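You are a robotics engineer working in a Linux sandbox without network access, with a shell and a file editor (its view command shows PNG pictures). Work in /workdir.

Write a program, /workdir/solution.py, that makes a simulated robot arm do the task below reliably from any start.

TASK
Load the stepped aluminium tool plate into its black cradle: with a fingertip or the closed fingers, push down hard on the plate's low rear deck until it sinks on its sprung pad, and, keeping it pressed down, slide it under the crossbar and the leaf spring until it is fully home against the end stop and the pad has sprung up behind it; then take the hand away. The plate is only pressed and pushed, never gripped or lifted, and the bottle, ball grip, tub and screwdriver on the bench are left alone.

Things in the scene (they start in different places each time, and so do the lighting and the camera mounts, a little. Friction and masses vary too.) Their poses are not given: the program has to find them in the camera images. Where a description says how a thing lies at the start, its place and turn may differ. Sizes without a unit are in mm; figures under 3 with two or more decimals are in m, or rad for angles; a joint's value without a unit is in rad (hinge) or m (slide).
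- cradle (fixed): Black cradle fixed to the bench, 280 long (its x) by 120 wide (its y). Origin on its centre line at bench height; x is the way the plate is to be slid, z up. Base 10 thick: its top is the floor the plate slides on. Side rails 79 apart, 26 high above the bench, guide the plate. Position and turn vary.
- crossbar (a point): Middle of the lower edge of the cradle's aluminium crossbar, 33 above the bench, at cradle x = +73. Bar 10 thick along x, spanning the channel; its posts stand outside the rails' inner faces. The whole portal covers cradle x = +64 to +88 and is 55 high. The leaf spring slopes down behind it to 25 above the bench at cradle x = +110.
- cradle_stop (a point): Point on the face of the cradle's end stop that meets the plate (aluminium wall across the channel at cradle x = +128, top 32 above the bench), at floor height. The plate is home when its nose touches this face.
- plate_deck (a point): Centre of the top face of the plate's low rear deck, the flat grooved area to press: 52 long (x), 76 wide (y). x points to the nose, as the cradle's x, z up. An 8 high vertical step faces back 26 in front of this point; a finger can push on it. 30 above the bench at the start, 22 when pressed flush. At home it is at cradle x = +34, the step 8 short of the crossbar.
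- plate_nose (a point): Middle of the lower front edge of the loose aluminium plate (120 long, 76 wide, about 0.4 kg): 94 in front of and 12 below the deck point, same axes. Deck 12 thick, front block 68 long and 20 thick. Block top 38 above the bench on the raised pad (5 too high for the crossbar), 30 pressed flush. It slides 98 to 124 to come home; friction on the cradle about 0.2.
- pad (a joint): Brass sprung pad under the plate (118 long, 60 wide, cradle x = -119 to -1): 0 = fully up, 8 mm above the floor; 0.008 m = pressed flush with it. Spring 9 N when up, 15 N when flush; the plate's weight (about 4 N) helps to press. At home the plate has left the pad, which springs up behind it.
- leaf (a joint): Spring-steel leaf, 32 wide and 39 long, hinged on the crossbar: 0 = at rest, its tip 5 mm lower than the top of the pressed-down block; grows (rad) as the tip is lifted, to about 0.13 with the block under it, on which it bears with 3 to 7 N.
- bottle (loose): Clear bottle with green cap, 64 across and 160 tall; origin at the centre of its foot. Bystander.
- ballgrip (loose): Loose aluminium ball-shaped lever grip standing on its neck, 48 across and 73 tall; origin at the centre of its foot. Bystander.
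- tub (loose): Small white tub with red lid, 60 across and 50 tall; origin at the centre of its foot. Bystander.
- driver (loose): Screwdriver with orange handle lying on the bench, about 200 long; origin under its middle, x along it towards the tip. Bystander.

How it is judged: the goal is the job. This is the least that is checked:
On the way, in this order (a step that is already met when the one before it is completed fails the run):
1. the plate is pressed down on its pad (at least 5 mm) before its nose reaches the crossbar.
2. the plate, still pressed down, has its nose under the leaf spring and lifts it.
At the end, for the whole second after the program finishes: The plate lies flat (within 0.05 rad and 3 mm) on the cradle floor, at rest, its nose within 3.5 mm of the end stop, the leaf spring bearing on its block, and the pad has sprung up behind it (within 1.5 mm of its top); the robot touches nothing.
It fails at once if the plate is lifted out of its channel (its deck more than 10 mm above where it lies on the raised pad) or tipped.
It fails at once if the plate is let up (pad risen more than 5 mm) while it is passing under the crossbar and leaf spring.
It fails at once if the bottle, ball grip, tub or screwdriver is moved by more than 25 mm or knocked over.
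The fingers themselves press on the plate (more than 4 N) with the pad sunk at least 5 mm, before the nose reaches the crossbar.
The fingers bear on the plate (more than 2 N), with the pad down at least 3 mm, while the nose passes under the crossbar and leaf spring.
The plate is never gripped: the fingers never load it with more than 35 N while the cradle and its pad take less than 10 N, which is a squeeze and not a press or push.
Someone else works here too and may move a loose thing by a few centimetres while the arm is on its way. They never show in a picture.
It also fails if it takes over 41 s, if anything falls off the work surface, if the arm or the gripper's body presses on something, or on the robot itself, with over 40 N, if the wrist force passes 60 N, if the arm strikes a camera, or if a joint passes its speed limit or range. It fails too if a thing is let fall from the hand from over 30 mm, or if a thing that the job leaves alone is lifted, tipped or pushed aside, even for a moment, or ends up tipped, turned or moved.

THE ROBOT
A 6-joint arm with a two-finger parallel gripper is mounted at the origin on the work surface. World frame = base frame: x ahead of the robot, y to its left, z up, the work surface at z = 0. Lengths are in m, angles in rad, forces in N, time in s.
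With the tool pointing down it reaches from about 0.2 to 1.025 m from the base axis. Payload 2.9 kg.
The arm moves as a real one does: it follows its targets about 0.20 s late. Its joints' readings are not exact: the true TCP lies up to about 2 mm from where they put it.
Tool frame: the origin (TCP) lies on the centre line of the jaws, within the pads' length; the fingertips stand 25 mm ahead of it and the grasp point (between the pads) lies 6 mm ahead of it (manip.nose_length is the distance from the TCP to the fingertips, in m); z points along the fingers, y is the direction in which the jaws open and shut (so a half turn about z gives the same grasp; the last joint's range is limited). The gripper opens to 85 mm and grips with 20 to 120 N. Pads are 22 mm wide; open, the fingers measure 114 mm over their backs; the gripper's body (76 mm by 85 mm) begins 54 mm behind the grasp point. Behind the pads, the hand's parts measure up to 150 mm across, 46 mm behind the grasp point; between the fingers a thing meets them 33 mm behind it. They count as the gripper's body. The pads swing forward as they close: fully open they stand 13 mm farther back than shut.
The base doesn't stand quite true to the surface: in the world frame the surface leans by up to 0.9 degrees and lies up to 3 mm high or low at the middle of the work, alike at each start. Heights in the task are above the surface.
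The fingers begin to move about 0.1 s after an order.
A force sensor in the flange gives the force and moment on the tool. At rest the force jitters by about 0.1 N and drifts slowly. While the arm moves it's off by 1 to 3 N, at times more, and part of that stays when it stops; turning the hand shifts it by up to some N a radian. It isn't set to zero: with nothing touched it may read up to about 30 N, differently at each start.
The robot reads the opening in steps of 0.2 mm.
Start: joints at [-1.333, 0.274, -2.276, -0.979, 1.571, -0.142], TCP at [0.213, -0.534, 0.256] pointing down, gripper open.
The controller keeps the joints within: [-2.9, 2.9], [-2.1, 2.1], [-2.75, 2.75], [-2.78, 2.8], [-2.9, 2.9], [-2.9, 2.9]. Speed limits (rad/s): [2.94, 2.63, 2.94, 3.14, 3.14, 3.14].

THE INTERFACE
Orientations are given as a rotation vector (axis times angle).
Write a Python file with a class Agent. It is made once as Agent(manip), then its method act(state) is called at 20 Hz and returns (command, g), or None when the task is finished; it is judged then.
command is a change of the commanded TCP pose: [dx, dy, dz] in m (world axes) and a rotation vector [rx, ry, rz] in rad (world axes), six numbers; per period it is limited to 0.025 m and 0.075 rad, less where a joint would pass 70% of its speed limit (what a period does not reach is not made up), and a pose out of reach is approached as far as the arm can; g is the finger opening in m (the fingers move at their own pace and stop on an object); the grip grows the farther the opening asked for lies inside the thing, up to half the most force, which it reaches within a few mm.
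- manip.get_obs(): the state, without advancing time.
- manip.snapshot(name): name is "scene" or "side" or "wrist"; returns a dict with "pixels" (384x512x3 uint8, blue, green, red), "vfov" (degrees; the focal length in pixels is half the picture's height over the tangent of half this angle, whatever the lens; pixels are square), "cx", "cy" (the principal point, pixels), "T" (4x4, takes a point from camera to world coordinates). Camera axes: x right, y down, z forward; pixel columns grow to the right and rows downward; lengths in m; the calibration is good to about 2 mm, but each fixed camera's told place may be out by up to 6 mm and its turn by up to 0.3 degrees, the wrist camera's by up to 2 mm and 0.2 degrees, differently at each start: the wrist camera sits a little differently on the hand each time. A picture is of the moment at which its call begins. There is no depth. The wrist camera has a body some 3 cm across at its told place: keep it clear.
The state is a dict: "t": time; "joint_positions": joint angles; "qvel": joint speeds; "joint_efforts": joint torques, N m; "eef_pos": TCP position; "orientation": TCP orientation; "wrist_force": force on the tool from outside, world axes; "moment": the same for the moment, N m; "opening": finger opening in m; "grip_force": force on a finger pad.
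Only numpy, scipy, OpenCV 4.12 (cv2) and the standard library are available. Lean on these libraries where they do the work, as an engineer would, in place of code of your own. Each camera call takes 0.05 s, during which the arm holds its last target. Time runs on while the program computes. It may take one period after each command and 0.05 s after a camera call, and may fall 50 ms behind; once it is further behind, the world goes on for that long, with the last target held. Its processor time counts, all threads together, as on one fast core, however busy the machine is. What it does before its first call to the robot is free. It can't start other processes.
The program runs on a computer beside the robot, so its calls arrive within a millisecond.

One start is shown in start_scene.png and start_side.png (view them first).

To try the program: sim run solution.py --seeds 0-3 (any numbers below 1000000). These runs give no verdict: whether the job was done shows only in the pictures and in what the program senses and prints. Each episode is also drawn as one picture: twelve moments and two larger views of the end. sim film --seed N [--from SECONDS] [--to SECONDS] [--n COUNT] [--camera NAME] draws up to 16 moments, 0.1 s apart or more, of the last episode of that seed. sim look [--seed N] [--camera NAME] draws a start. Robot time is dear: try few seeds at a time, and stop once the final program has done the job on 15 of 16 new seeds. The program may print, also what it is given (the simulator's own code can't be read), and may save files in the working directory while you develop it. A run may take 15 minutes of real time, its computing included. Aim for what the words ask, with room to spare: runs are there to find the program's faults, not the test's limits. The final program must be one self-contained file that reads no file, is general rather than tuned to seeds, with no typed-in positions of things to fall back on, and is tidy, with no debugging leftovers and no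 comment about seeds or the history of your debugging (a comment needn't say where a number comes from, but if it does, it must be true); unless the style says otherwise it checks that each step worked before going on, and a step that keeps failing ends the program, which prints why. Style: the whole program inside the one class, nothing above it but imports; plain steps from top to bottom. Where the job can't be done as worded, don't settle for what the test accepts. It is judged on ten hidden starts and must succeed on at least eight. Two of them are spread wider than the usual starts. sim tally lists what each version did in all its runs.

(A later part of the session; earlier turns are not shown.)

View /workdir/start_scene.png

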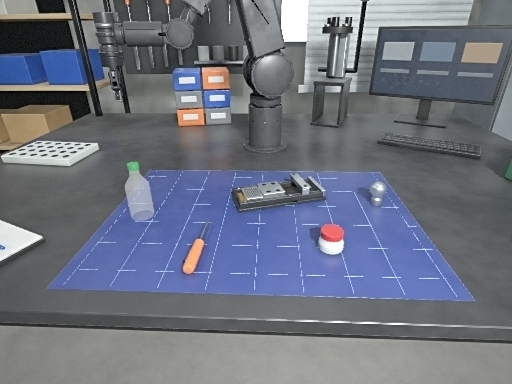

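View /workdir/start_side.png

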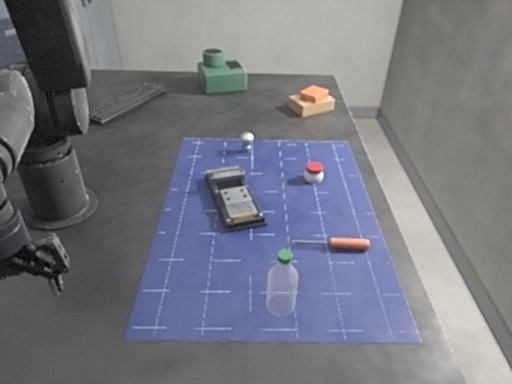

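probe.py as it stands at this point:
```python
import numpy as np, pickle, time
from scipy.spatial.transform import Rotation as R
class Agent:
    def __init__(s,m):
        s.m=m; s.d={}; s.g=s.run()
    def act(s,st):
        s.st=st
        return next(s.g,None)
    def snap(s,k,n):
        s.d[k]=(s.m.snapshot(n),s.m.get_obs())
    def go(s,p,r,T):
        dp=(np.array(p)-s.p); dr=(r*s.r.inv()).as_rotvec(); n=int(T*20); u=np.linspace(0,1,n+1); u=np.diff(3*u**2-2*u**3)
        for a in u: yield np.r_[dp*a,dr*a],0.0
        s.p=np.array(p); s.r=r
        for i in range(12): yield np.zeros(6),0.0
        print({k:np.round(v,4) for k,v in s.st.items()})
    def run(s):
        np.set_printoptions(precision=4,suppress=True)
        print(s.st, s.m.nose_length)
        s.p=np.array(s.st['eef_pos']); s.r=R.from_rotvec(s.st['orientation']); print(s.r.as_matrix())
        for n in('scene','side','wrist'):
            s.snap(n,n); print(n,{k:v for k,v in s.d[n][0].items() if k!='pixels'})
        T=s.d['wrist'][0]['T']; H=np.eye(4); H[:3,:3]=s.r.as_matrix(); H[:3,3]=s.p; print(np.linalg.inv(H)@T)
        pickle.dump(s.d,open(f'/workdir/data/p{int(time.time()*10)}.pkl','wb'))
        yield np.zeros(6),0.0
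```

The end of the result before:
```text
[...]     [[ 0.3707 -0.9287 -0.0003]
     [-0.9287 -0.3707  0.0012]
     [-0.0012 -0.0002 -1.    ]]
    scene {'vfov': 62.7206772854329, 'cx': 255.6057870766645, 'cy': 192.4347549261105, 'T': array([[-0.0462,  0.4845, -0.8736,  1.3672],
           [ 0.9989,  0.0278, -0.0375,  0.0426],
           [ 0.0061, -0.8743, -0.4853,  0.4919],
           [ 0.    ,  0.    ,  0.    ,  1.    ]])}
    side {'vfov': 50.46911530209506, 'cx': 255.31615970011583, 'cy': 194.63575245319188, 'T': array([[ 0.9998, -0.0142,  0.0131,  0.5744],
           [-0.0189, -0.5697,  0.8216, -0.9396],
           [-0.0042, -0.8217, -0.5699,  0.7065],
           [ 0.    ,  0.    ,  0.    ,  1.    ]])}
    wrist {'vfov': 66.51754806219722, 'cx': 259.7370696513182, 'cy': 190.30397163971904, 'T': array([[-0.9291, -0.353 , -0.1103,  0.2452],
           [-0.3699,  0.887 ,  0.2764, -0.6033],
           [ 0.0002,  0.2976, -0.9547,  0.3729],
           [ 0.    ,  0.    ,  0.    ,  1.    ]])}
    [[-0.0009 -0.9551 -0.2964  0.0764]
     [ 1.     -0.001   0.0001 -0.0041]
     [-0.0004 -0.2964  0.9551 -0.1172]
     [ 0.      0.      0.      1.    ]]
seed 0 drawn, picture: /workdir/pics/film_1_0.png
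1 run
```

```bash
cd /workdir; cat > util.py <<'E'
import numpy as np, cv2, pickle, glob
def K(s):
    f=192/np.tan(np.radians(s['vfov'])/2); return np.array([[f,0,s['cx']],[0,f,s['cy']],[0,0,1]])
def top(s,x0,y0,nx,ny,res,z):
    Ti=np.linalg.inv(s['T'])[:3]
    A=np.array([[res,0,x0],[0,res,y0],[0,0,z],[0,0,1]])
    return cv2.warpPerspective(s['pixels'],K(s)@Ti@A,(nx,ny),flags=cv2.INTER_LINEAR|cv2.WARP_INVERSE_MAP)
E
python3 -c "
from util import *
d=pickle.load(open(glob.glob('data/p*')[0],'rb'))
cv2.imwrite('m.png',np.hstack([top(d[n][0],0.2,-0.5,750,1000,0.001,0.015) for n in ('scene','side')]))"
```

View /workdir/m.png

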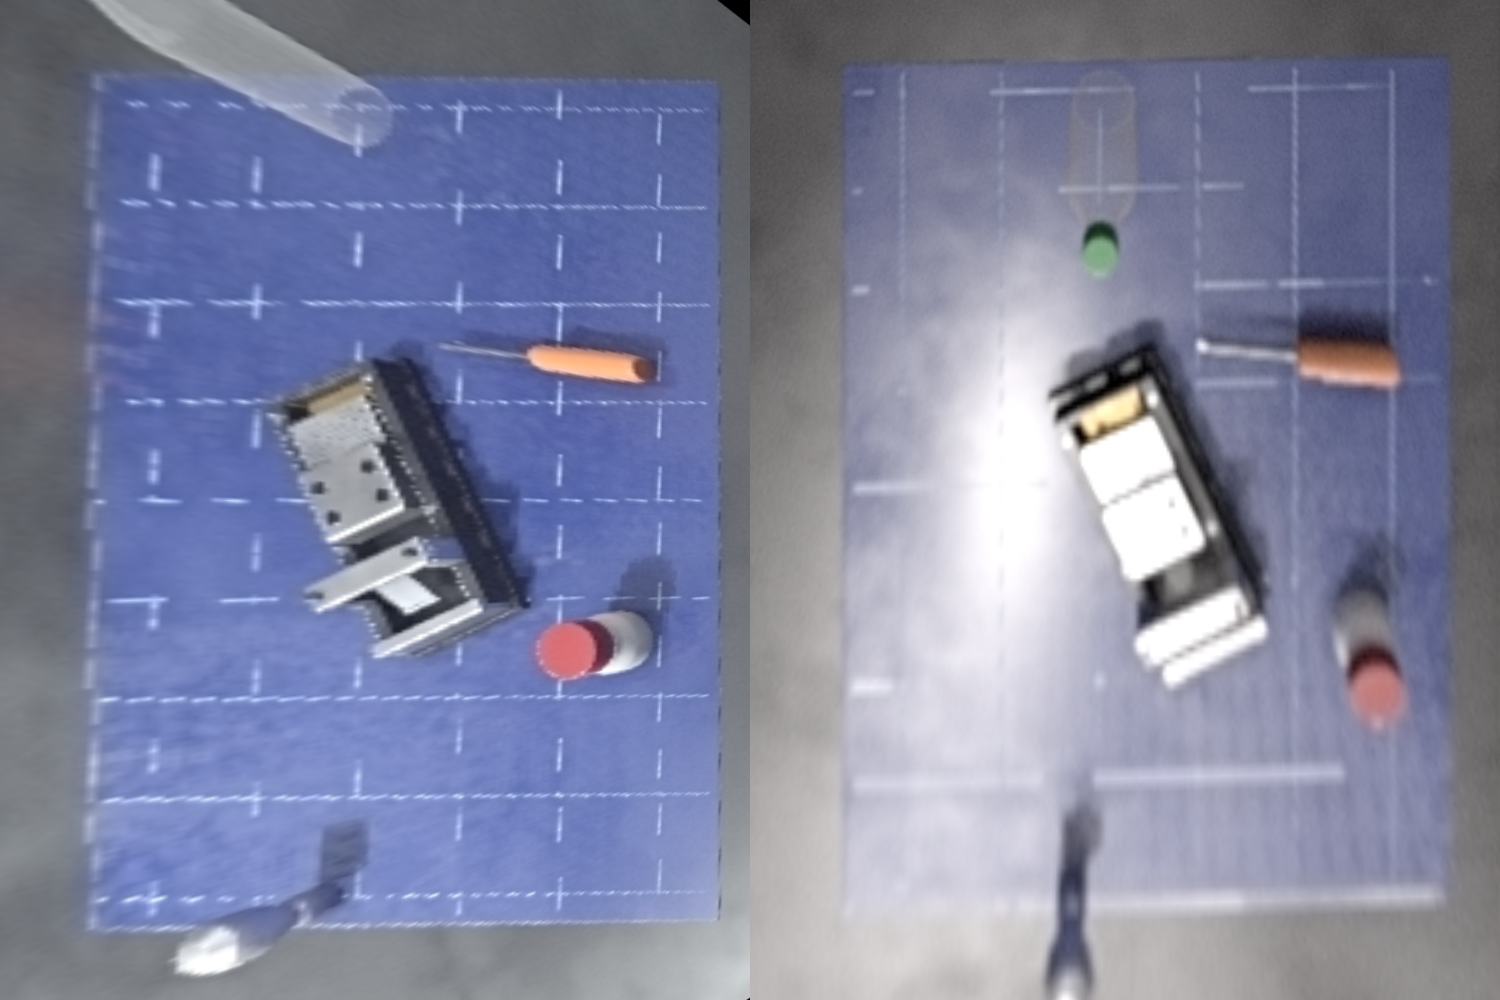

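```bash
cd /workdir; python3 - <<'E'
s=open('probe.py').read()
s=s.replace("""        pickle.dump""","""        def rot(a): return R.from_euler('z',a)*R.from_euler('x',np.pi)
        a=np.radians(62); c=np.array([.605,0,0]); e=np.array([np.cos(a),np.sin(a),0]); n=np.array([-e[1],e[0],0])
        yield from s.go(c+[0,0,.26],rot(0),3); s.snap('a','wrist')
        yield from s.go(c+[0,0,.14],rot(a-np.pi/2),1.5); s.snap('b','wrist')
        yield from s.go(c-.03*e+[0,0,.22],rot(a),2); s.snap('c','wrist')
        yield from s.go(c-.07*e+[0,0,.13],rot(a),1.2); s.snap('d','wrist')
        yield from s.go(c-.07*e+[0,0,.08],rot(a),1.); s.snap('e','wrist'); s.snap('f','scene')
        pickle.dump""").replace("p{int(time.time()*10)}","q0")
open('probe.py','w').write(s)
E
sim run probe.py --seeds 0 | tail -12; python3 -c "
from util import *
d=pickle.load(open('data/q0.pkl','rb'))
im=[cv2.resize(d[k][0]['pixels'],None,fx=1.5,fy=1.5,interpolation=cv2.INTER_CUBIC) for k in 'abcdef']
cv2.imwrite('m.png',np.vstack([np.hstack(im[i:i+2]) for i in (0,2,4)]))"
```

View /workdir/m.png

```text
           [ 0.    ,  0.    ,  0.    ,  1.    ]])}
    [[-0.0009 -0.9551 -0.2964  0.0764]
     [ 1.     -0.001   0.0001 -0.0041]
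     [-0.0004 -0.2964  0.9551 -0.1172]
     [ 0.      0.      0.      1.    ]]
    {'t': np.float64(3.75), 'joint_positions': array([-0.1361,  0.3129, -2.1936, -0.937 ,  1.5708, -0.1356]), 'qvel': array([ 0.0023,  0.003 ,  0.0021,  0.0013, -0.0001, -0.0002]), 'joint_efforts': array([15.8051,  5.9455, 38.7607,  0.0162,  0.0152, -1.85  ]), 'eef_pos': array([ 0.6049, -0.0006,  0.2605]), 'orientation': array([ 3.1414, -0.0008,  0.0019]), 'wrist_force': array([ -3.1837,   4.2932, -12.3065]), 'moment': array([0.046 , 0.1565, 0.035 ]), 'grip_force': np.float64(0.0), 'opening': np.float64(0.0)}
    {'t': np.float64(5.9), 'joint_positions': array([-0.1356,  0.6114, -2.2658, -1.3088,  1.5708,  0.353 ]), 'qvel': array([-0.0005,  0.0069, -0.0009, -0.0014,  0.0004,  0.0014]), 'joint_efforts': array([ 18.3634,   3.9635,  -4.0517, -12.6246,  -1.1679,   1.8497]), 'eef_pos': array([ 0.6054, -0.0003,  0.1414]), 'orientation': array([-3.048 ,  0.7599, -0.0039]), 'wrist_force': array([ -0.4943,   6.0244, -11.2069]), 'moment': array([0.1417, 0.0918, 0.058 ]), 'grip_force': np.float64(0.0), 'opening': np.float64(0.0)}
    {'t': np.float64(8.55), 'joint_positions': array([-0.1837,  0.3871, -2.266 , -1.082 ,  1.5708, -1.2654]), 'qvel': array([-0.0031, -0.0028,  0.002 ,  0.0021,  0.0003, -0.0037]), 'joint_efforts': array([-15.6364, -94.054 ,  35.9179,   0.0022,   0.5354,  -1.8425]), 'eef_pos': array([ 0.5906, -0.0268,  0.2199]), 'orientation': array([-2.693 , -1.6174,  0.0004]), 'wrist_force': array([ -3.2111,  -1.6824, -11.8602]), 'moment': array([-0.1233,  0.0252,  0.0298]), 'grip_force': np.float64(0.0), 'opening': np.float64(0.0)}
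    {'t': np.float64(10.4), 'joint_positions': array([-0.2504,  0.6212, -2.3492, -1.4013,  1.5721, -1.3327]), 'qvel': array([-0.0003,  0.0132, -0.0017, -0.0001,  0.0008, -0.0003]), 'joint_efforts': array([-15.904 ,  -0.7591,  -6.1727, -12.6916,   1.9526,  -1.8453]), 'eef_pos': array([ 0.5726, -0.062 ,  0.1312]), 'orientation': array([2.6925, 1.6181, 0.0034]), 'wrist_force': array([ -2.7888,  -1.6004, -11.1354]), 'moment': array([-0.1377,  0.0131,  0.0168]), 'grip_force': np.float64(0.0), 'opening': np.float64(0.0)}
    {'t': np.float64(12.05), 'joint_positions': array([-0.2506,  0.7734, -2.3437, -1.5477,  1.5721, -1.3327]), 'qvel': array([-0.0005,  0.0008,  0.002 , -0.0018,  0.0003, -0.0005]), 'joint_efforts': array([-17.0313,   3.1912,  24.0834, -12.7473,   0.8262,  -1.8384]), 'eef_pos': array([ 0.5724, -0.0621,  0.0811]), 'orientation': array([2.6928, 1.6181, 0.003 ]), 'wrist_force': array([ -2.8459,  -1.9441, -11.9618]), 'moment': array([-0.1446,  0.0013,  0.0295]), 'grip_force': np.float64(0.0), 'opening': np.float64(0.0)}
seed 0 drawn, picture: /workdir/pics/film_2_0.png
1 run
```

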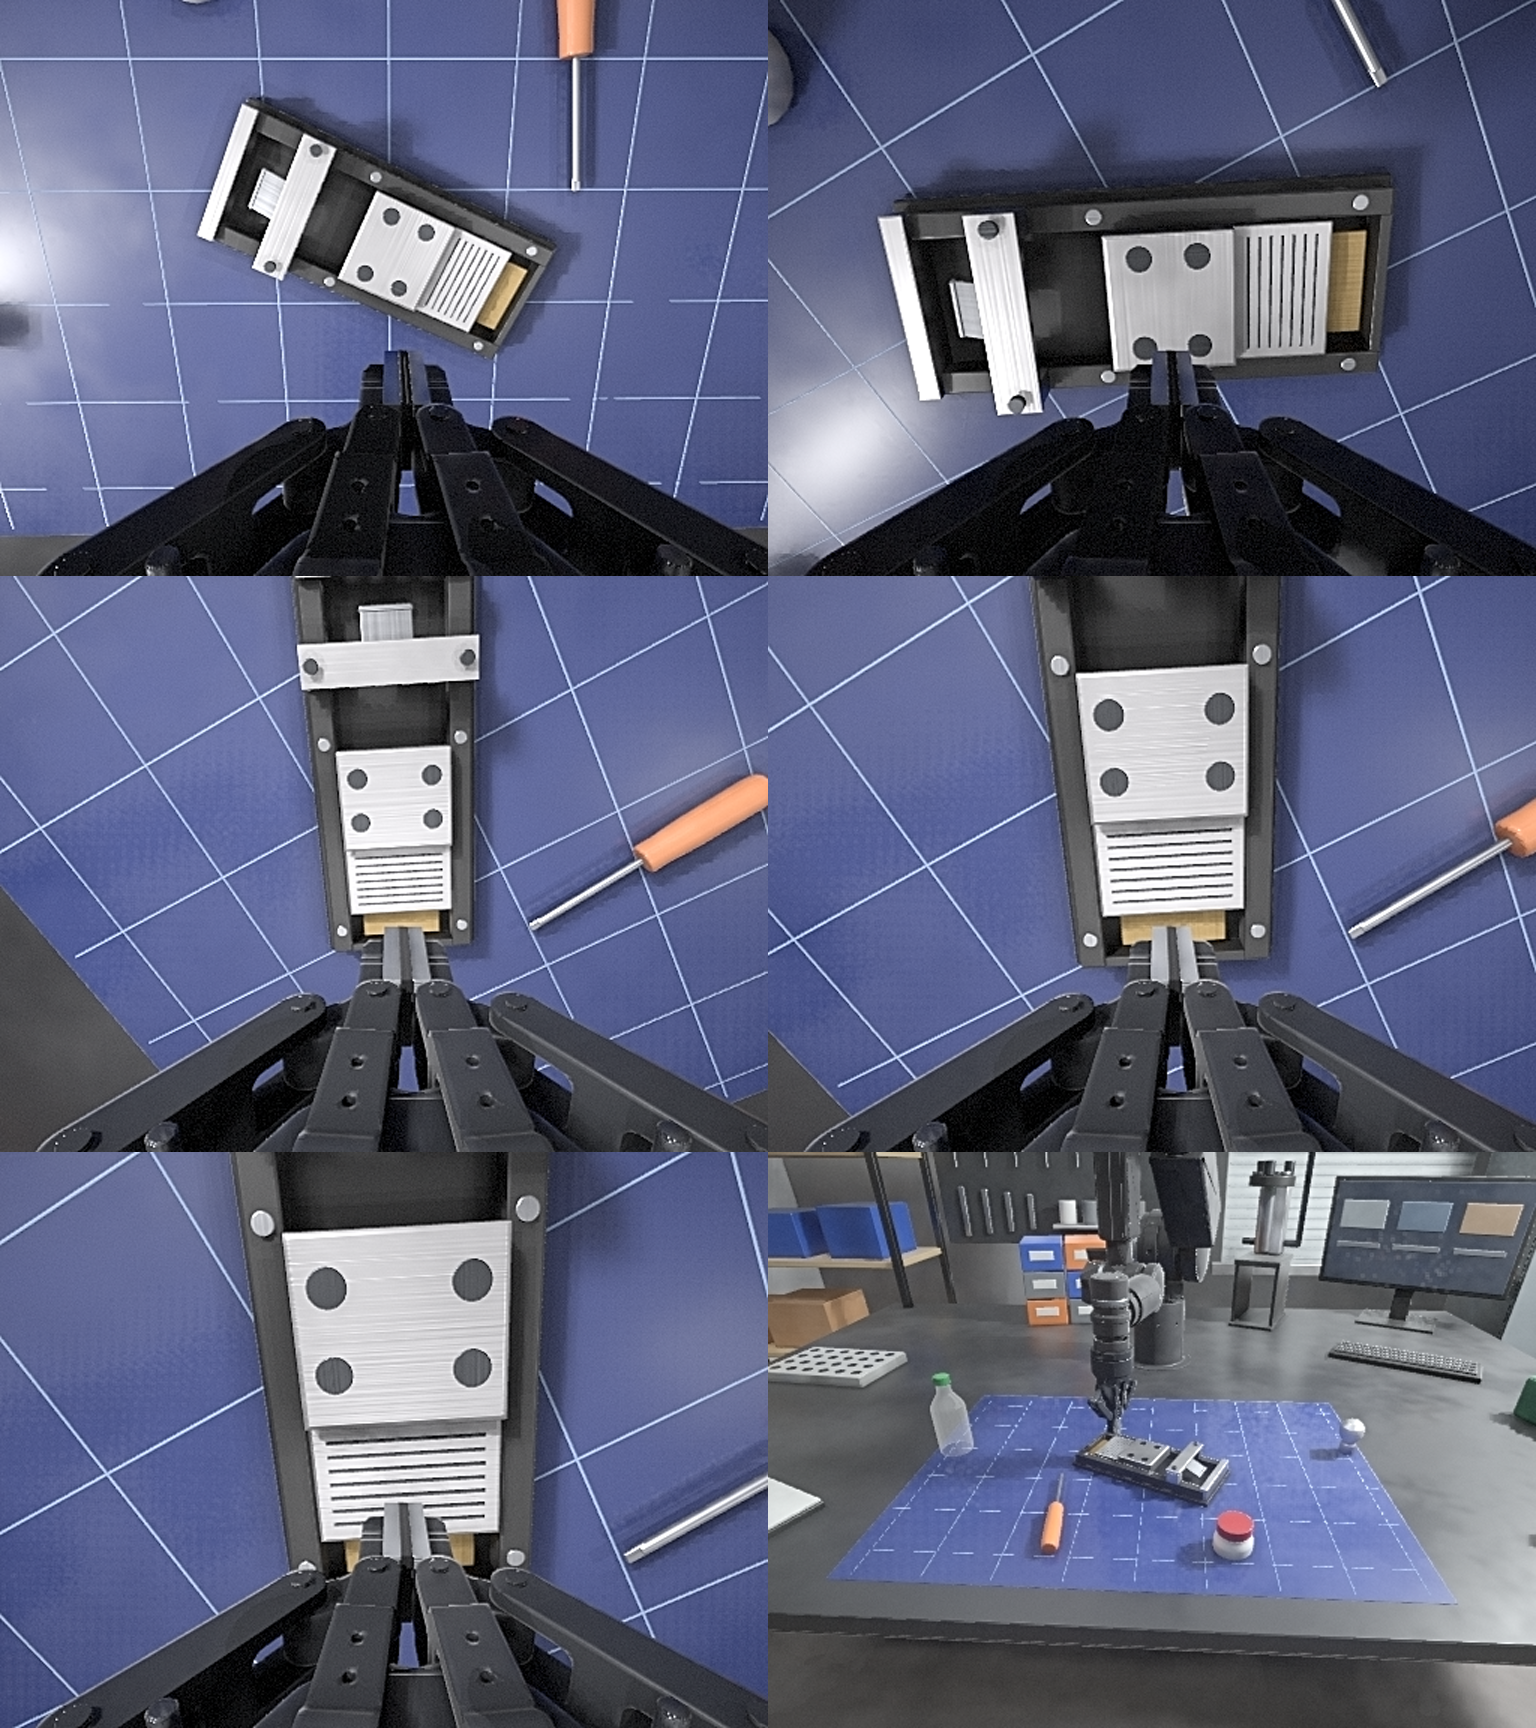

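```bash
cd /workdir; cat > meas.py <<'E'
from util import *
from scipy.optimize import least_squares
d=pickle.load(open('data/q0.pkl','rb'))
# rough picks in the 1.5x mosaic: 4 dots, 4 screws, 2 bolts
off={'a':(0,0),'b':(768,0),'c':(0,576),'d':(768,576),'e':(0,1152)}
P={'dotFL':dict(a=(365,274),c=(357,778),d=(1108,715),e=(326,1288)),
'dotFR':dict(a=(391,216),b=(1138,259),c=(431,774),d=(1220,708),e=(472,1281)),
'dotRL':dict(a=(399,288),c=(360,822),d=(1113,782),e=(334,1376)),
'dotRR':dict(a=(426,232),b=(1197,256),c=(433,819),d=(1220,776),e=(472,1368)),
'sFL':dict(a=(329,282),b=(1107,376),c=(324,745),d=(1059,665),e=(262,1223)),
'sFR':dict(a=(376,177),b=(1093,217),c=(460,737),d=(1261,654),e=(527,1208)),
'sRL':dict(a=(478,346),b=(1347,364),c=(342,931),d=(1090,940)),
'sRR':dict(a=(531,251),b=(1360,202),c=(461,925),d=(1258,931),e=(515,1557)),
'bL':dict(a=(270,266),b=(1017,404),c=(310,666)),
'bR':dict(a=(316,150),b=(988,228),c=(468,657))}
def proj(s,X):
    q=K(s)@(np.linalg.inv(s['T'])[:3]@np.r_[X,1]); return q[:2]/q[2]
W={}
for n,v in P.items():
    ob={k:(np.array(p)-off[k]+.5)/1.5-.5 for k,p in v.items()}
    r=least_squares(lambda X:np.concatenate([proj(d[k][0],X)-p for k,p in ob.items()]),[.6,0,.03]); W[n]=r.x
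    print(n,(r.x*1e3).round(1),r.fun.round(1))
e=(W['sFL']+W['sFR']-W['sRL']-W['sRR']); a=np.arctan2(e[1],e[0]); print(np.degrees(a))
Rz=np.array([[np.cos(a),-np.sin(a),0],[np.sin(a),np.cos(a),0],[0,0,1]])
o=(W['bL']+W['bR'])/2-Rz@[.076,0,0]; o[2]=0; print(o)
for n in W: print(n,((W[n]-o)@Rz*1e3).round(1))
ims=[]
for k,z in (('c',.055),('c',.032),('a',.032),('d',.038),('d',.030)):
    s=d[k][0]; res=.00025
    A=np.vstack([np.c_[Rz[:,0]*res,Rz[:,1]*res,o+Rz@[-.16,-.07,z]],[0,0,1]])
    im=cv2.warpPerspective(s['pixels'],K(s)@np.linalg.inv(s['T'])[:3]@A,(1280,560),flags=cv2.INTER_CUBIC|cv2.WARP_INVERSE_MAP)
    for x in range(0,1280,40): cv2.line(im,(x,275),(x,285),(0,0,255)); cv2.putText(im,str(x//4-160),(x-10,20),0,.35,(0,255,255))
    for y in range(0,560,40): cv2.putText(im,str(y//4-70),(0,y+3),0,.35,(0,255,255))
    ims.append(im)
cv2.imwrite('m.png',np.vstack(ims[:3])); cv2.imwrite('m2.png',np.vstack(ims[3:]))
E
python3 meas.py
```

View /workdir/m.png

View /workdir/m2.png

```text
dotFL [587.   22.2  36. ] [ 1.1 -1.2  0.1  0.8 -0.1  0.  -0.7 -0.6]
dotFR [632.7   0.9  40.5] [ 1.4  0.2  0.5 -0.4  0.7  1.3 -0.6  0.3 -0.4 -1.7]
dotRL [574.1  -5.5  36.7] [ 1.2 -0.3  0.3  1.   0.3  0.1 -0.7 -1.1]
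dotRR [620.1 -26.   41.5] [ 1.2  0.5  0.1 -0.   0.2  0.6  0.  -0.1 -0.2 -0.9]
sFL [577.4  52.2  28.8] [ 1.4 -0.6  0.8 -0.6 -0.   0.2 -0.   0.  -0.7 -0.9]
sFR [661.3  12.7  29.3] [ 1.1  0.   0.2 -0.2  0.5  0.8  0.  -0.1 -0.6 -0.8]
sRL [519.8 -73.4  31.2] [ 0.7 -0.2  0.4  0.3  0.2  0.2 -0.2 -0.9]
sRR [ 603.  -112.    31.1] [ 1.2  0.1  0.2  0.7  0.7  0.1 -0.3 -0.7  0.1 -0.3]
bL [596.7  94.3  54.4] [ 0.3  0.3 -0.6 -0.4 -0.3  0.4]
bR [681.6  54.9  52.7] [ 0.5 -0.3 -0.4 -0.  -0.5  0.2]
65.15493616015127
[0.6071843  0.00562631 0.        ]
dotFL [ 6.5 25.3 36. ]
dotFR [  6.4 -25.1  40.5]
dotRL [-24.   25.3  36.7]
dotRR [-23.3 -25.   41.5]
sFL [29.7 46.6 28.8]
sFR [ 29.2 -46.1  29.3]
sRL [-108.5   46.1   31.2]
sRR [-108.5  -45.7   31.1]
bL [76.  46.8 54.4]
bR [ 76.  -46.8  52.7]
```

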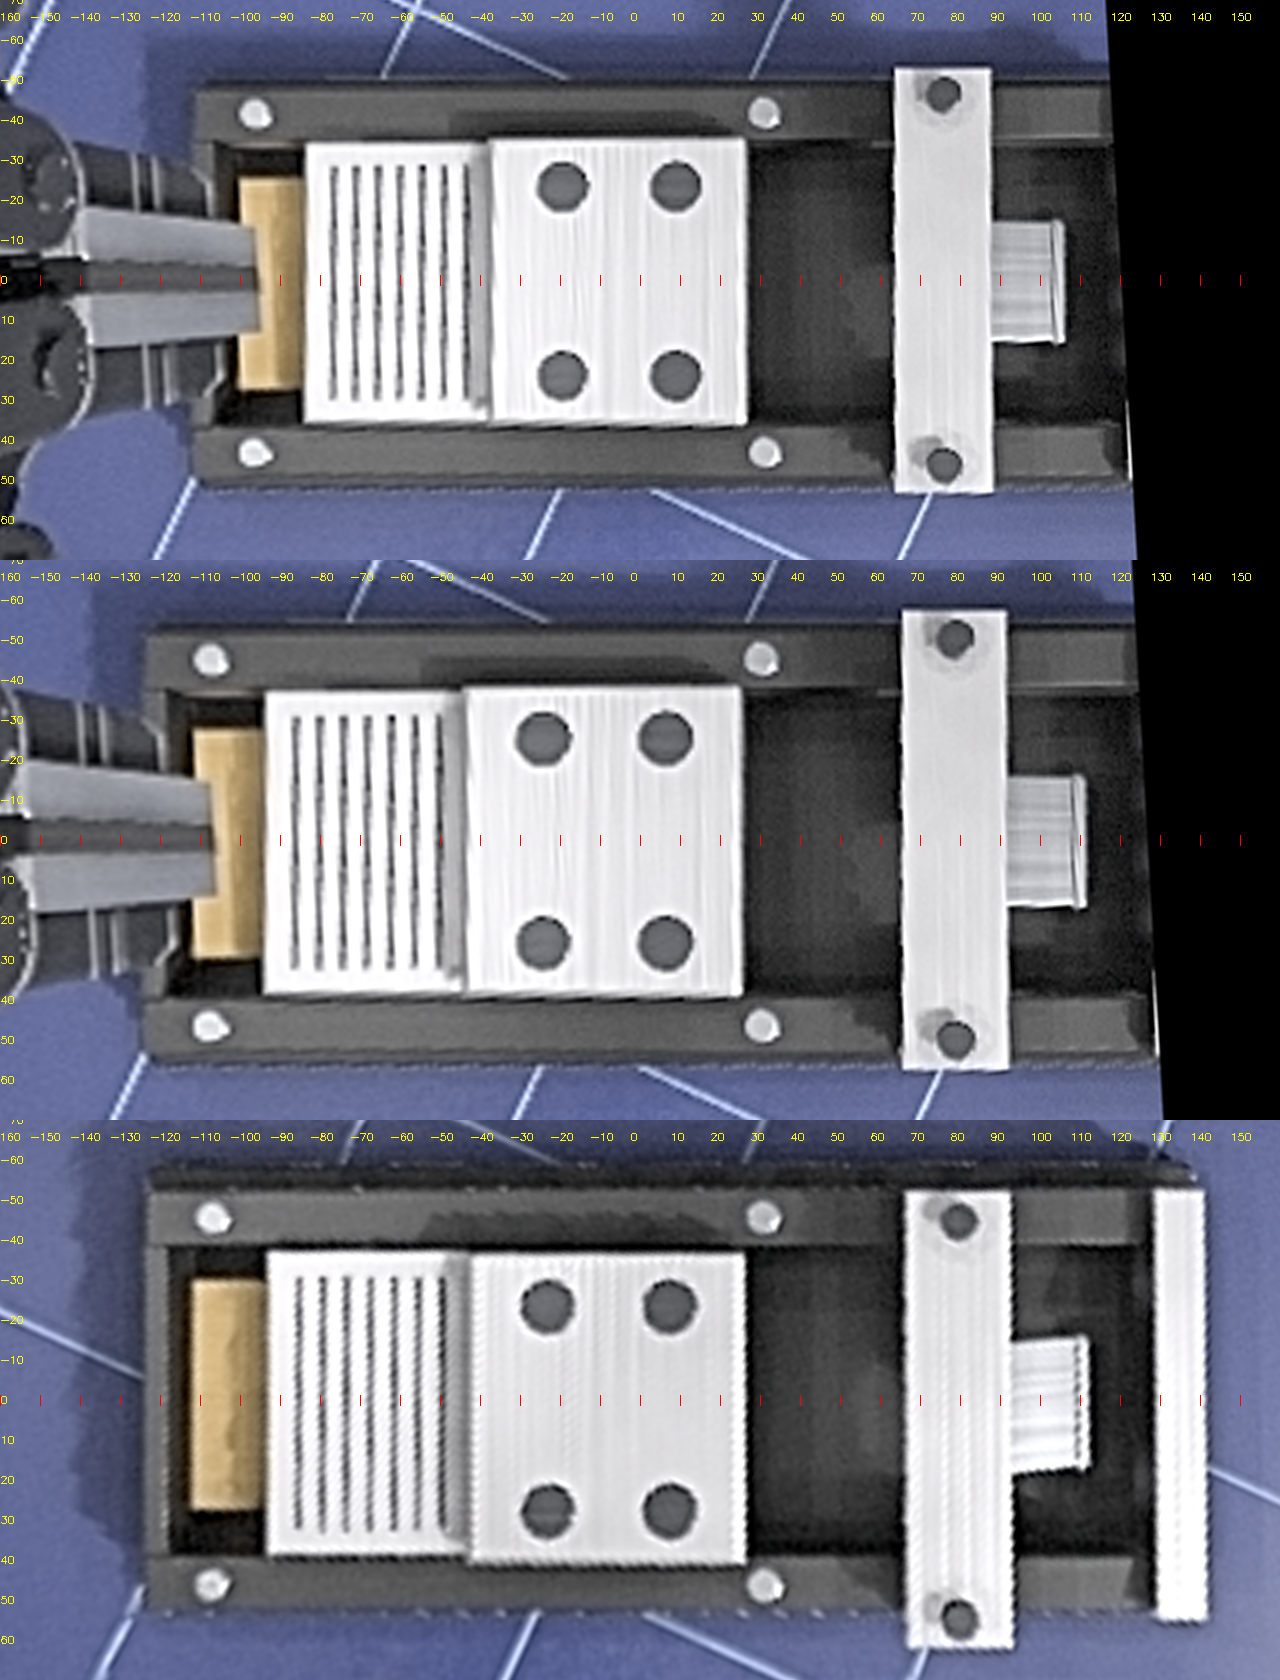

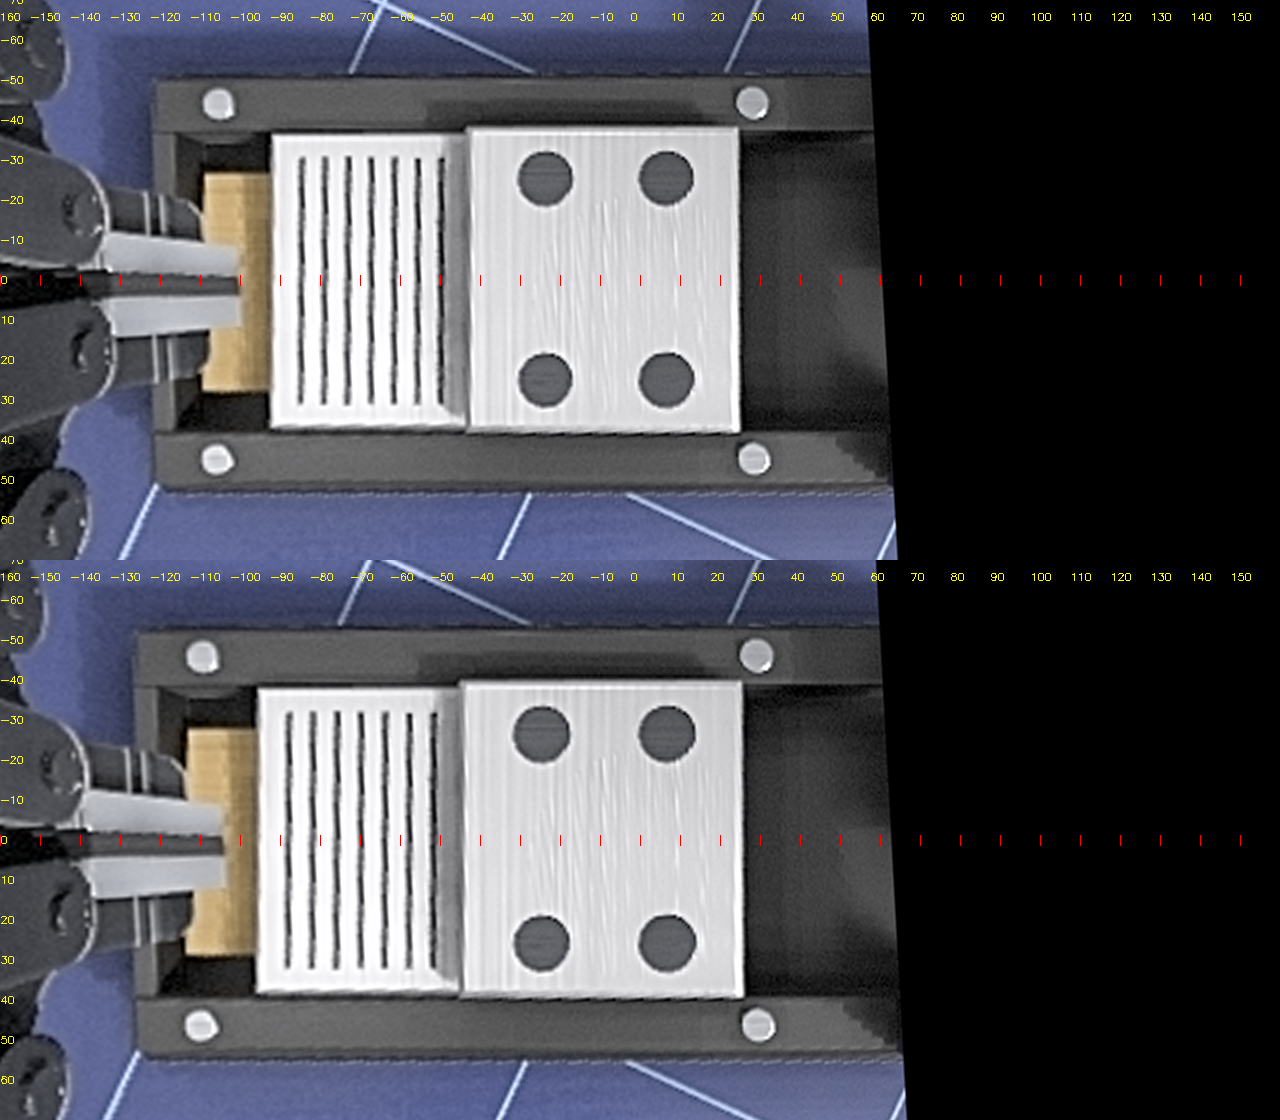

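```bash
cd /workdir; cat > solution.py <<'E'
import cv2
import numpy as np
from scipy.optimize import least_squares
from scipy.spatial.transform import Rotation


class Agent:
    """Presses the tool plate down with the closed fingers and slides it home in its cradle.

    Lengths are in m and forces in N. The scene estimate is one vector: the cradle's x, y, z
    and yaw in the world; then, in the cradle's frame, the x of the plate's nose, the plate's
    sideways offset, skew and sink, and the sink of the pad.
    """

    X, Y, Z, YAW, NOSE, SIDE, SKEW, SINK, PAD_SINK = range(9)
    CRADLE, PLATE, PAD = range(3)
    PERIOD = 0.05

    STOP_X = 0.128          # end stop, cradle frame
    DECK_Z = 0.030          # deck top on the raised pad
    PAD_TRAVEL = 0.008
    PRESS_SPOT = 0.084      # behind the nose: the fingers' front is then 5 mm short of the step
    PRESS_FORCE = 28.0      # enough to hold the pad down even by the plate's rear edge

    def __init__(self, manip):
        self.manip = manip
        self.build_edge_model()
        self.steps = self.job()

    def act(self, state):
        self.state = state
        try:
            command = next(self.steps, None)
        except RuntimeError as reason:
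            print("Stopped:", reason)
            return None
        return None if command is None else (command, 0.0)

    # ------------------------------------------------------------------ the job

    def job(self):
        self.target = np.array(self.state["eef_pos"])
        self.turn = Rotation.from_rotvec(self.state["orientation"])
        yield from self.find_cradle()
        for _ in range(2):
            yield from self.line_up_over_deck()
            fault = yield from self.press_down()
            if not fault:
                fault = yield from self.slide_home()
            yield from self.withdraw()
            if not fault:
                fault = yield from self.check_home()
            if not fault:
                print("The plate is home.")
                return
            print(fault)
            break

    def find_cradle(self):
        """Finds the cradle roughly from the scene camera, then exactly from above."""
        spot = self.dark_spot_on_mat(self.manip.snapshot("scene"))
        yield from self.move([spot[0] - 0.04, spot[1], 0.27], self.pointing_down(0.0))
        shot = self.manip.snapshot("wrist")
        self.scene = self.match_top_view(shot, spot)
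        self.fit_edges(shot)

    def line_up_over_deck(self):
        turn = self.pointing_down(self.scene[self.YAW])
        yield from self.move(self.in_world([-0.085, 0, 0.145]), turn)
        self.fit_edges(self.manip.snapshot("wrist"))
        for _ in range(3):
            nose = self.scene[self.NOSE]
            yield from self.move(self.over_deck(0.030), self.pointing_down(self.scene[self.YAW]))
            self.fit_edges(self.manip.snapshot("wrist"))
            if abs(self.scene[self.NOSE] - nose) < 0.003:
                break
        yield from self.move(self.over_deck(0.007), self.turn)

    def press_down(self):
        readings = []
        for _ in range(6):
            readings.append(self.state["wrist_force"])
            yield self.shift([0, 0, 0])
        self.tare = np.mean(readings, axis=0)
        for _ in range(200):
            force = self.force()
            if force[2] > self.PRESS_FORCE - 3:
                return None
            speed = 0.006 if force[2] < 3 else 0.00015 * (self.PRESS_FORCE - force[2])
            yield self.shift([0, 0, -speed * self.PERIOD])
        return "no press"

    def slide_home(self):
        end = self.STOP_X - self.PRESS_SPOT
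        for _ in range(300):
            force = self.force()
            left = end - self.in_cradle(self.state["eef_pos"])[0]
            if force[0] < -28 or left < -0.008:
                return None
            speed = np.clip(left - 0.002, 0.003, 0.018)
            yield self.shift(self.PERIOD * np.array([speed, 0.00015 * force[1], 0.00015 * (force[2] - self.PRESS_FORCE)]))
        return "no slide"

    def withdraw(self):
        for _ in range(6):
            yield self.shift([-0.0002, 0, 0])
        for _ in range(10):
            yield self.shift([-0.0001, 0, 0.0005])
        yield from self.move(self.in_world([0.0, 0, 0.2]), self.turn)

    def check_home(self):
        self.scene[self.NOSE], self.scene[self.SINK] = self.STOP_X, self.PAD_TRAVEL
        self.fit_edges(self.manip.snapshot("wrist"), scan=False)
        yield self.shift([0, 0, 0])

    # ------------------------------------------------------------------ motion

    def move(self, position, turn):
        """Moves smoothly in a straight line and waits for the arm to settle."""
        line = np.asarray(position) - self.target
        swing = (turn * self.turn.inv()).as_rotvec()
        seconds = max(0.5, 0.4 + np.linalg.norm(line) / 0.3, 0.3 + np.linalg.norm(swing) / 0.95)
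        phase = np.linspace(0, 1, int(seconds / self.PERIOD) + 1)
        for share in np.diff(3 * phase**2 - 2 * phase**3):
            yield np.r_[line, swing] * share
        self.target, self.turn = self.target + line, turn
        for _ in range(10):
            yield np.zeros(6)

    def shift(self, step):
        """The command for a small step given in the cradle's axes."""
        step = self.cradle_axes(self.scene) @ step
        self.target = self.target + step
        return np.r_[step, 0, 0, 0]

    def force(self):
        """The contact force on the fingers, in the cradle's axes."""
        return (self.state["wrist_force"] - self.tare) @ self.cradle_axes(self.scene)

    def over_deck(self, gap):
        """TCP position with the fingertips a gap above the spot to press."""
        height = self.DECK_Z + self.manip.nose_length + gap
        return self.in_world([self.scene[self.NOSE] - self.PRESS_SPOT, self.scene[self.SIDE], height])

    @staticmethod
    def pointing_down(yaw):
        return Rotation.from_euler("xz", [np.pi, yaw])

    def cradle_axes(self, scene):
        c, s = np.cos(scene[self.YAW]), np.sin(scene[self.YAW])
        return np.array([[c, -s, 0], [s, c, 0], [0, 0, 1]])

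    def in_world(self, point):
        return self.scene[:3] + self.cradle_axes(self.scene) @ point

    def in_cradle(self, point):
        return (point - self.scene[:3]) @ self.cradle_axes(self.scene)

    # ------------------------------------------------------------------ vision

    @staticmethod
    def camera_matrix(shot):
        focal = shot["pixels"].shape[0] / 2 / np.tan(np.radians(shot["vfov"]) / 2)
        lens = np.array([[focal, 0, shot["cx"]], [0, focal, shot["cy"]], [0, 0, 1]])
        return lens @ np.linalg.inv(shot["T"])[:3]

    @staticmethod
    def project(camera, points):
        rays = points @ camera[:, :3].T + camera[:, 3]
        return rays[..., :2] / rays[..., 2:]

    def top_view(self, shot, corner, size, cell, height):
        """The picture laid onto a level plane: columns along world x, rows along world y."""
        plane = np.array([[cell, 0, corner[0]], [0, cell, corner[1]], [0, 0, height], [0, 0, 1]])
        return cv2.warpPerspective(shot["pixels"], self.camera_matrix(shot) @ plane, size,
                                   flags=cv2.INTER_LINEAR | cv2.WARP_INVERSE_MAP,
                                   borderMode=cv2.BORDER_REPLICATE)

    def dark_spot_on_mat(self, shot):
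        """The middle of the largest black patch on the blue mat."""
        corner, cell = np.array([0.15, -0.7]), 0.004
        view = self.top_view(shot, corner, (225, 350), cell, 0.015).astype(np.float32)
        blue, red = view[..., 0], view[..., 2]
        bluish = (blue > 1.25 * red) & (blue > red + 20)
        joined = cv2.morphologyEx(bluish.astype(np.uint8), cv2.MORPH_CLOSE, np.ones((5, 5)))
        outlines, _ = cv2.findContours(joined, cv2.RETR_EXTERNAL, cv2.CHAIN_APPROX_SIMPLE)
        if not outlines:
            raise RuntimeError("the scene camera does not see the mat")
        mat = np.zeros_like(joined)
        cv2.fillConvexPoly(mat, cv2.convexHull(max(outlines, key=cv2.contourArea)), 1)
        mat = cv2.erode(mat, np.ones((5, 5)))
        dark = (mat > 0) & ~bluish & (view.max(axis=2) < 0.65 * np.median(blue[bluish]))
        _, _, _, peak = cv2.minMaxLoc(cv2.GaussianBlur(dark.astype(np.float32), (0, 0), 0.07 / cell))
        cells = np.argwhere(dark)[:, ::-1]
        cells = cells[np.linalg.norm(cells - peak, axis=1) < 0.2 / cell]
        if len(cells) < 50:
            raise RuntimeError("the scene camera does not see the cradle")
        return corner + cell * cells.mean(axis=0)

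    def match_top_view(self, shot, spot):
        """A first scene estimate, by matching a drawing of the bright parts at every turn."""
        cell, half, reach = 0.003, 52, 92
        corner = spot - reach * cell
        view = self.top_view(shot, corner, (2 * reach + 1,) * 2, cell, 0.035).min(axis=2)

        def detail(image):
            image = image.astype(np.float32)
            return cv2.GaussianBlur(image, (0, 0), 1) - cv2.GaussianBlur(image, (0, 0), 8)

        view, best = detail(view), (-1,)
        for nose in (0.008, 0.026):
            drawing = np.zeros((2 * half + 1,) * 2, np.uint8)
            for x0, x1, y in ((nose - 0.12, nose, 0.038), (0.066, 0.091, 0.056),
                              (0.091, 0.110, 0.016), (0.128, 0.140, 0.0535)):
                box = np.round(np.array([[x0, -y], [x1, y]]) / cell).astype(int) + half
                cv2.rectangle(drawing, box[0], box[1], 255, cv2.FILLED)
            drawing = detail(drawing)
            for degrees in range(0, 360, 4):
                spin = cv2.getRotationMatrix2D((half, half), -degrees, 1)
                scores = cv2.matchTemplate(view, cv2.warpAffine(drawing, spin, drawing.shape), cv2.TM_CCOEFF_NORMED)
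                _, score, _, place = cv2.minMaxLoc(scores)
                best = max(best, (score, place, degrees, nose))
        self.match = best
        _, place, degrees, nose = best
        x, y = corner + cell * (np.array(place) + half)
        return np.array([x, y, 0, np.radians(degrees), nose, 0, 0, 0, 0])

    def build_edge_model(self):
        """Points on the bright-to-dark edges seen from above, each with its direction to the dark."""
        rows = []

        def edge(part, start, end, z, to_dark):
            count = int(np.hypot(*np.subtract(end, start)) / 4) + 1
            rows.extend([*point, z, *to_dark, 0, part] for point in np.linspace(start, end, count))

        def box(part, x0, x1, y, z, rear=True, front=True):
            for side in (-1, 1):
                edge(part, (x0 + 3, side * y), (x1 - 3, side * y), z, (0, side))
            if rear:
                edge(part, (x0, 3 - y), (x0, y - 3), z, (-1, 0))
            if front:
                edge(part, (x1, 3 - y), (x1, y - 3), z, (1, 0))

        def discs(part, x, y, z, radius, bright):
            for angle in np.linspace(0, 2 * np.pi, 12, endpoint=False):
                out = np.array([np.cos(angle), np.sin(angle)])
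                for centre in ((x, y), (x, -y)):
                    rows.append([*(centre + radius * out), z, *(out if bright else -out), 0, part])

        # In mm; the plate's x is counted from its nose.
        box(self.CRADLE, 64, 88, 53.5, 53)                      # portal
        box(self.CRADLE, 128, 140, 53.5, 32)                    # end stop
        discs(self.CRADLE, -110, 46.5, 28, 4, bright=True)      # screws in the rails
        discs(self.CRADLE, 30, 46.5, 28, 4, bright=True)
        box(self.PLATE, -68, 0, 38, 38, rear=False)             # block
        box(self.PLATE, -120, -68, 38, 30, front=False)         # deck
        discs(self.PLATE, -19, 25, 38, 6.7, bright=False)       # dots on the block
        discs(self.PLATE, -49, 25, 38, 6.7, bright=False)
        box(self.PAD, -119, -1, 30, 18, rear=False, front=False)
        rows = np.array(rows)
        self.points, self.normals, self.parts = rows[:, :3] / 1000, rows[:, 3:6], rows[:, 6]

    def placed(self, scene):
        """The model's points in the cradle's frame."""
        points = self.points.copy()
        plate = self.parts == self.PLATE
        x, y = points[plate, 0], points[plate, 1]
        points[plate, 0] = x + scene[self.NOSE] - scene[self.SKEW] * y
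        points[plate, 1] = y + scene[self.SIDE] + scene[self.SKEW] * (x + 0.06)
        points[plate, 2] -= scene[self.SINK]
        points[self.parts == self.PAD, 2] -= scene[self.PAD_SINK]
        return points

    def visible(self, scene, shot, camera, pixels):
        """Which model points are in the picture and not behind the hand, portal, leaf or plate."""
        points = self.placed(scene)
        eye = (shot["T"][:3, 3] - scene[:3]) @ self.cradle_axes(scene)
        u, v = pixels.T
        tip = self.project(camera, self.target + self.turn.apply([0.011, 0, self.manip.nose_length]))
        seen = (u > 6) & (u < shot["pixels"].shape[1] - 6) & (v > 6)
        seen &= v < tip[1] + np.where(abs(u - tip[0]) > 40, 35, -8)
        nose = scene[self.NOSE]
        for x0, x1, y, z in ((0.061, 0.091, 0.057, 0.052), (0.061, 0.082, 0.057, 0.039),
                             (nose - 0.123, nose + 0.003, 0.04, 0.021)):
            crossing = points + (eye - points) * ((z - points[:, 2:]) / (eye[2] - points[:, 2:]))
            seen &= ~((points[:, 2] < z - 0.002) & (crossing[:, 0] > x0) & (crossing[:, 0] < x1)
                      & (abs(crossing[:, 1]) < y))
        return seen

    def fit_edges(self, shot, scan=True):
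        """Refines the scene estimate on a wrist picture."""
        camera = self.camera_matrix(shot)
        image = cv2.GaussianBlur(shot["pixels"][..., 2].astype(np.float32), (0, 0), 0.7)

        def pixels_of(scene, offset=0.0):
            return self.project(camera, scene[:3] + (self.placed(scene) + offset) @ self.cradle_axes(scene).T)

        def search(scene, reach):
            pixels = pixels_of(scene)
            along = pixels_of(scene, 0.001 * np.cross(self.normals, [0, 0, 1])) - pixels
            across = along[:, ::-1] * [1, -1] / np.linalg.norm(along, axis=1, keepdims=True)
            offsets = np.arange(-reach - 1, reach + 1.01, 0.25)
            grid = (pixels[:, None] + offsets[:, None] * across[:, None]).astype(np.float32)
            profile = cv2.remap(image, grid, None, cv2.INTER_CUBIC, borderMode=cv2.BORDER_REPLICATE)
            drop = profile[:, :-8] - profile[:, 8:]
            found = pixels + offsets[4:-4][drop.argmax(axis=1), None] * across
            return found, across, drop.max(axis=1), self.visible(scene, shot, camera, pixels)

        def with_nose(nose):
            scene = self.scene.copy()
            scene[self.NOSE] = nose
            return scene

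        def plate_contrast(scene):
            _, _, drop, seen = search(scene, 3)
            return np.minimum(drop, 60)[seen & (self.parts == self.PLATE)].mean()

        start = max(map(with_nose, np.arange(-0.002, 0.066, 0.003)), key=plate_contrast) if scan else self.scene
        expected = start.copy()
        expected[[self.SIDE, self.SKEW]] = 0
        spread = np.array([0.01, 0.01, 0.003, 0.05, 0.02, 0.002, 0.02, 0.0001 if scan else 0.005, 0.0001 if scan else 0.005])
        scene = start
        for reach in (8, 5, 3, 2):
            found, across, drop, seen = search(scene, reach)
            used = seen & (drop > 12)

            def misses(scene):
                return np.sum((pixels_of(scene) - found) * across, axis=1)

            scene = least_squares(lambda s: np.r_[misses(s)[used], (s - expected) / spread], scene,
                                  loss="cauchy", f_scale=reach / 3, x_scale=spread, max_nfev=12).x
        agrees = used & (abs(misses(scene)) < 1.2)
        self.quality = [agrees[seen & (self.parts == part)].sum() / max(1, np.sum(seen & (self.parts == part))) for part in range(3)]
        self.dbg = pixels_of(scene), seen, agrees
        self.scene = scene
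E
cat > off.py <<'E'
from util import *
import time, solution
from scipy.spatial.transform import Rotation as R
np.set_printoptions(precision=2,suppress=True,linewidth=150)
class M: nose_length=.025
def show(a): 
    s=a.scene*1e3; s[[3,6]]=np.degrees(a.scene[[3,6]]); print(s,np.array(a.quality))
def draw(a,s):
    im=cv2.resize(s['pixels'],None,fx=1.5,fy=1.5,interpolation=cv2.INTER_CUBIC)
    for p,se,ag in zip(*a.dbg):
        if se: cv2.circle(im,np.round((p+.5)*1.5-.5).astype(int),1,(0,255,0) if ag else (0,0,255),-1)
    return im
if __name__=='__main__':
  d=pickle.load(open('data/q0.pkl','rb')); a=solution.Agent(M())
  t=time.time(); spot=a.dark_spot_on_mat(d['scene'][0]); print(spot*1e3,time.time()-t)
  t=time.time(); a.scene=a.match_top_view(d['a'][0],spot); print(a.match,a.scene*1e3,time.time()-t); ims=[]
  for k in 'abcde':
    s,st=d[k]; a.target=st['eef_pos']; a.turn=R.from_rotvec(st['orientation'])
    t=time.time(); a.fit_edges(s); print(time.time()-t); show(a); ims.append(draw(a,s))
  cv2.imwrite('m.png',np.vstack([np.hstack(ims[:2]),np.hstack(ims[3:5])]))
E
python3 off.py
```

View /workdir/m.png

```text
[608.4   -0.89] 0.017419815063476562
(0.7925318479537964, (39, 43), 64, 0.026) [ 605.4     8.11    0.   1117.01   26.      0.      0.      0.      0.  ] 0.23022890090942383
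0.0379948616027832
[606.74   6.8   -0.09  64.98  25.59  -0.13   0.1   -0.     0.  ] [0.99 1.   1.  ]
0.04507923126220703
[606.53   5.76   0.2   64.96  25.43  -0.06   0.21   0.01  -0.  ] [0.94 1.   1.  ]
0.03798246383666992
[606.88   5.82  -0.48  64.95  25.75  -0.2    0.08   0.01  -0.  ] [1. 1. 0.]
0.038553476333618164
[606.94   5.24   0.29  65.09  25.42  -0.26  -0.11   0.02  -0.  ] [1.   0.98 0.  ]
0.038828372955322266
[606.89   4.72   0.73  64.95  25.36  -0.37   0.07   0.02  -0.  ] [1.   0.91 0.67]
```

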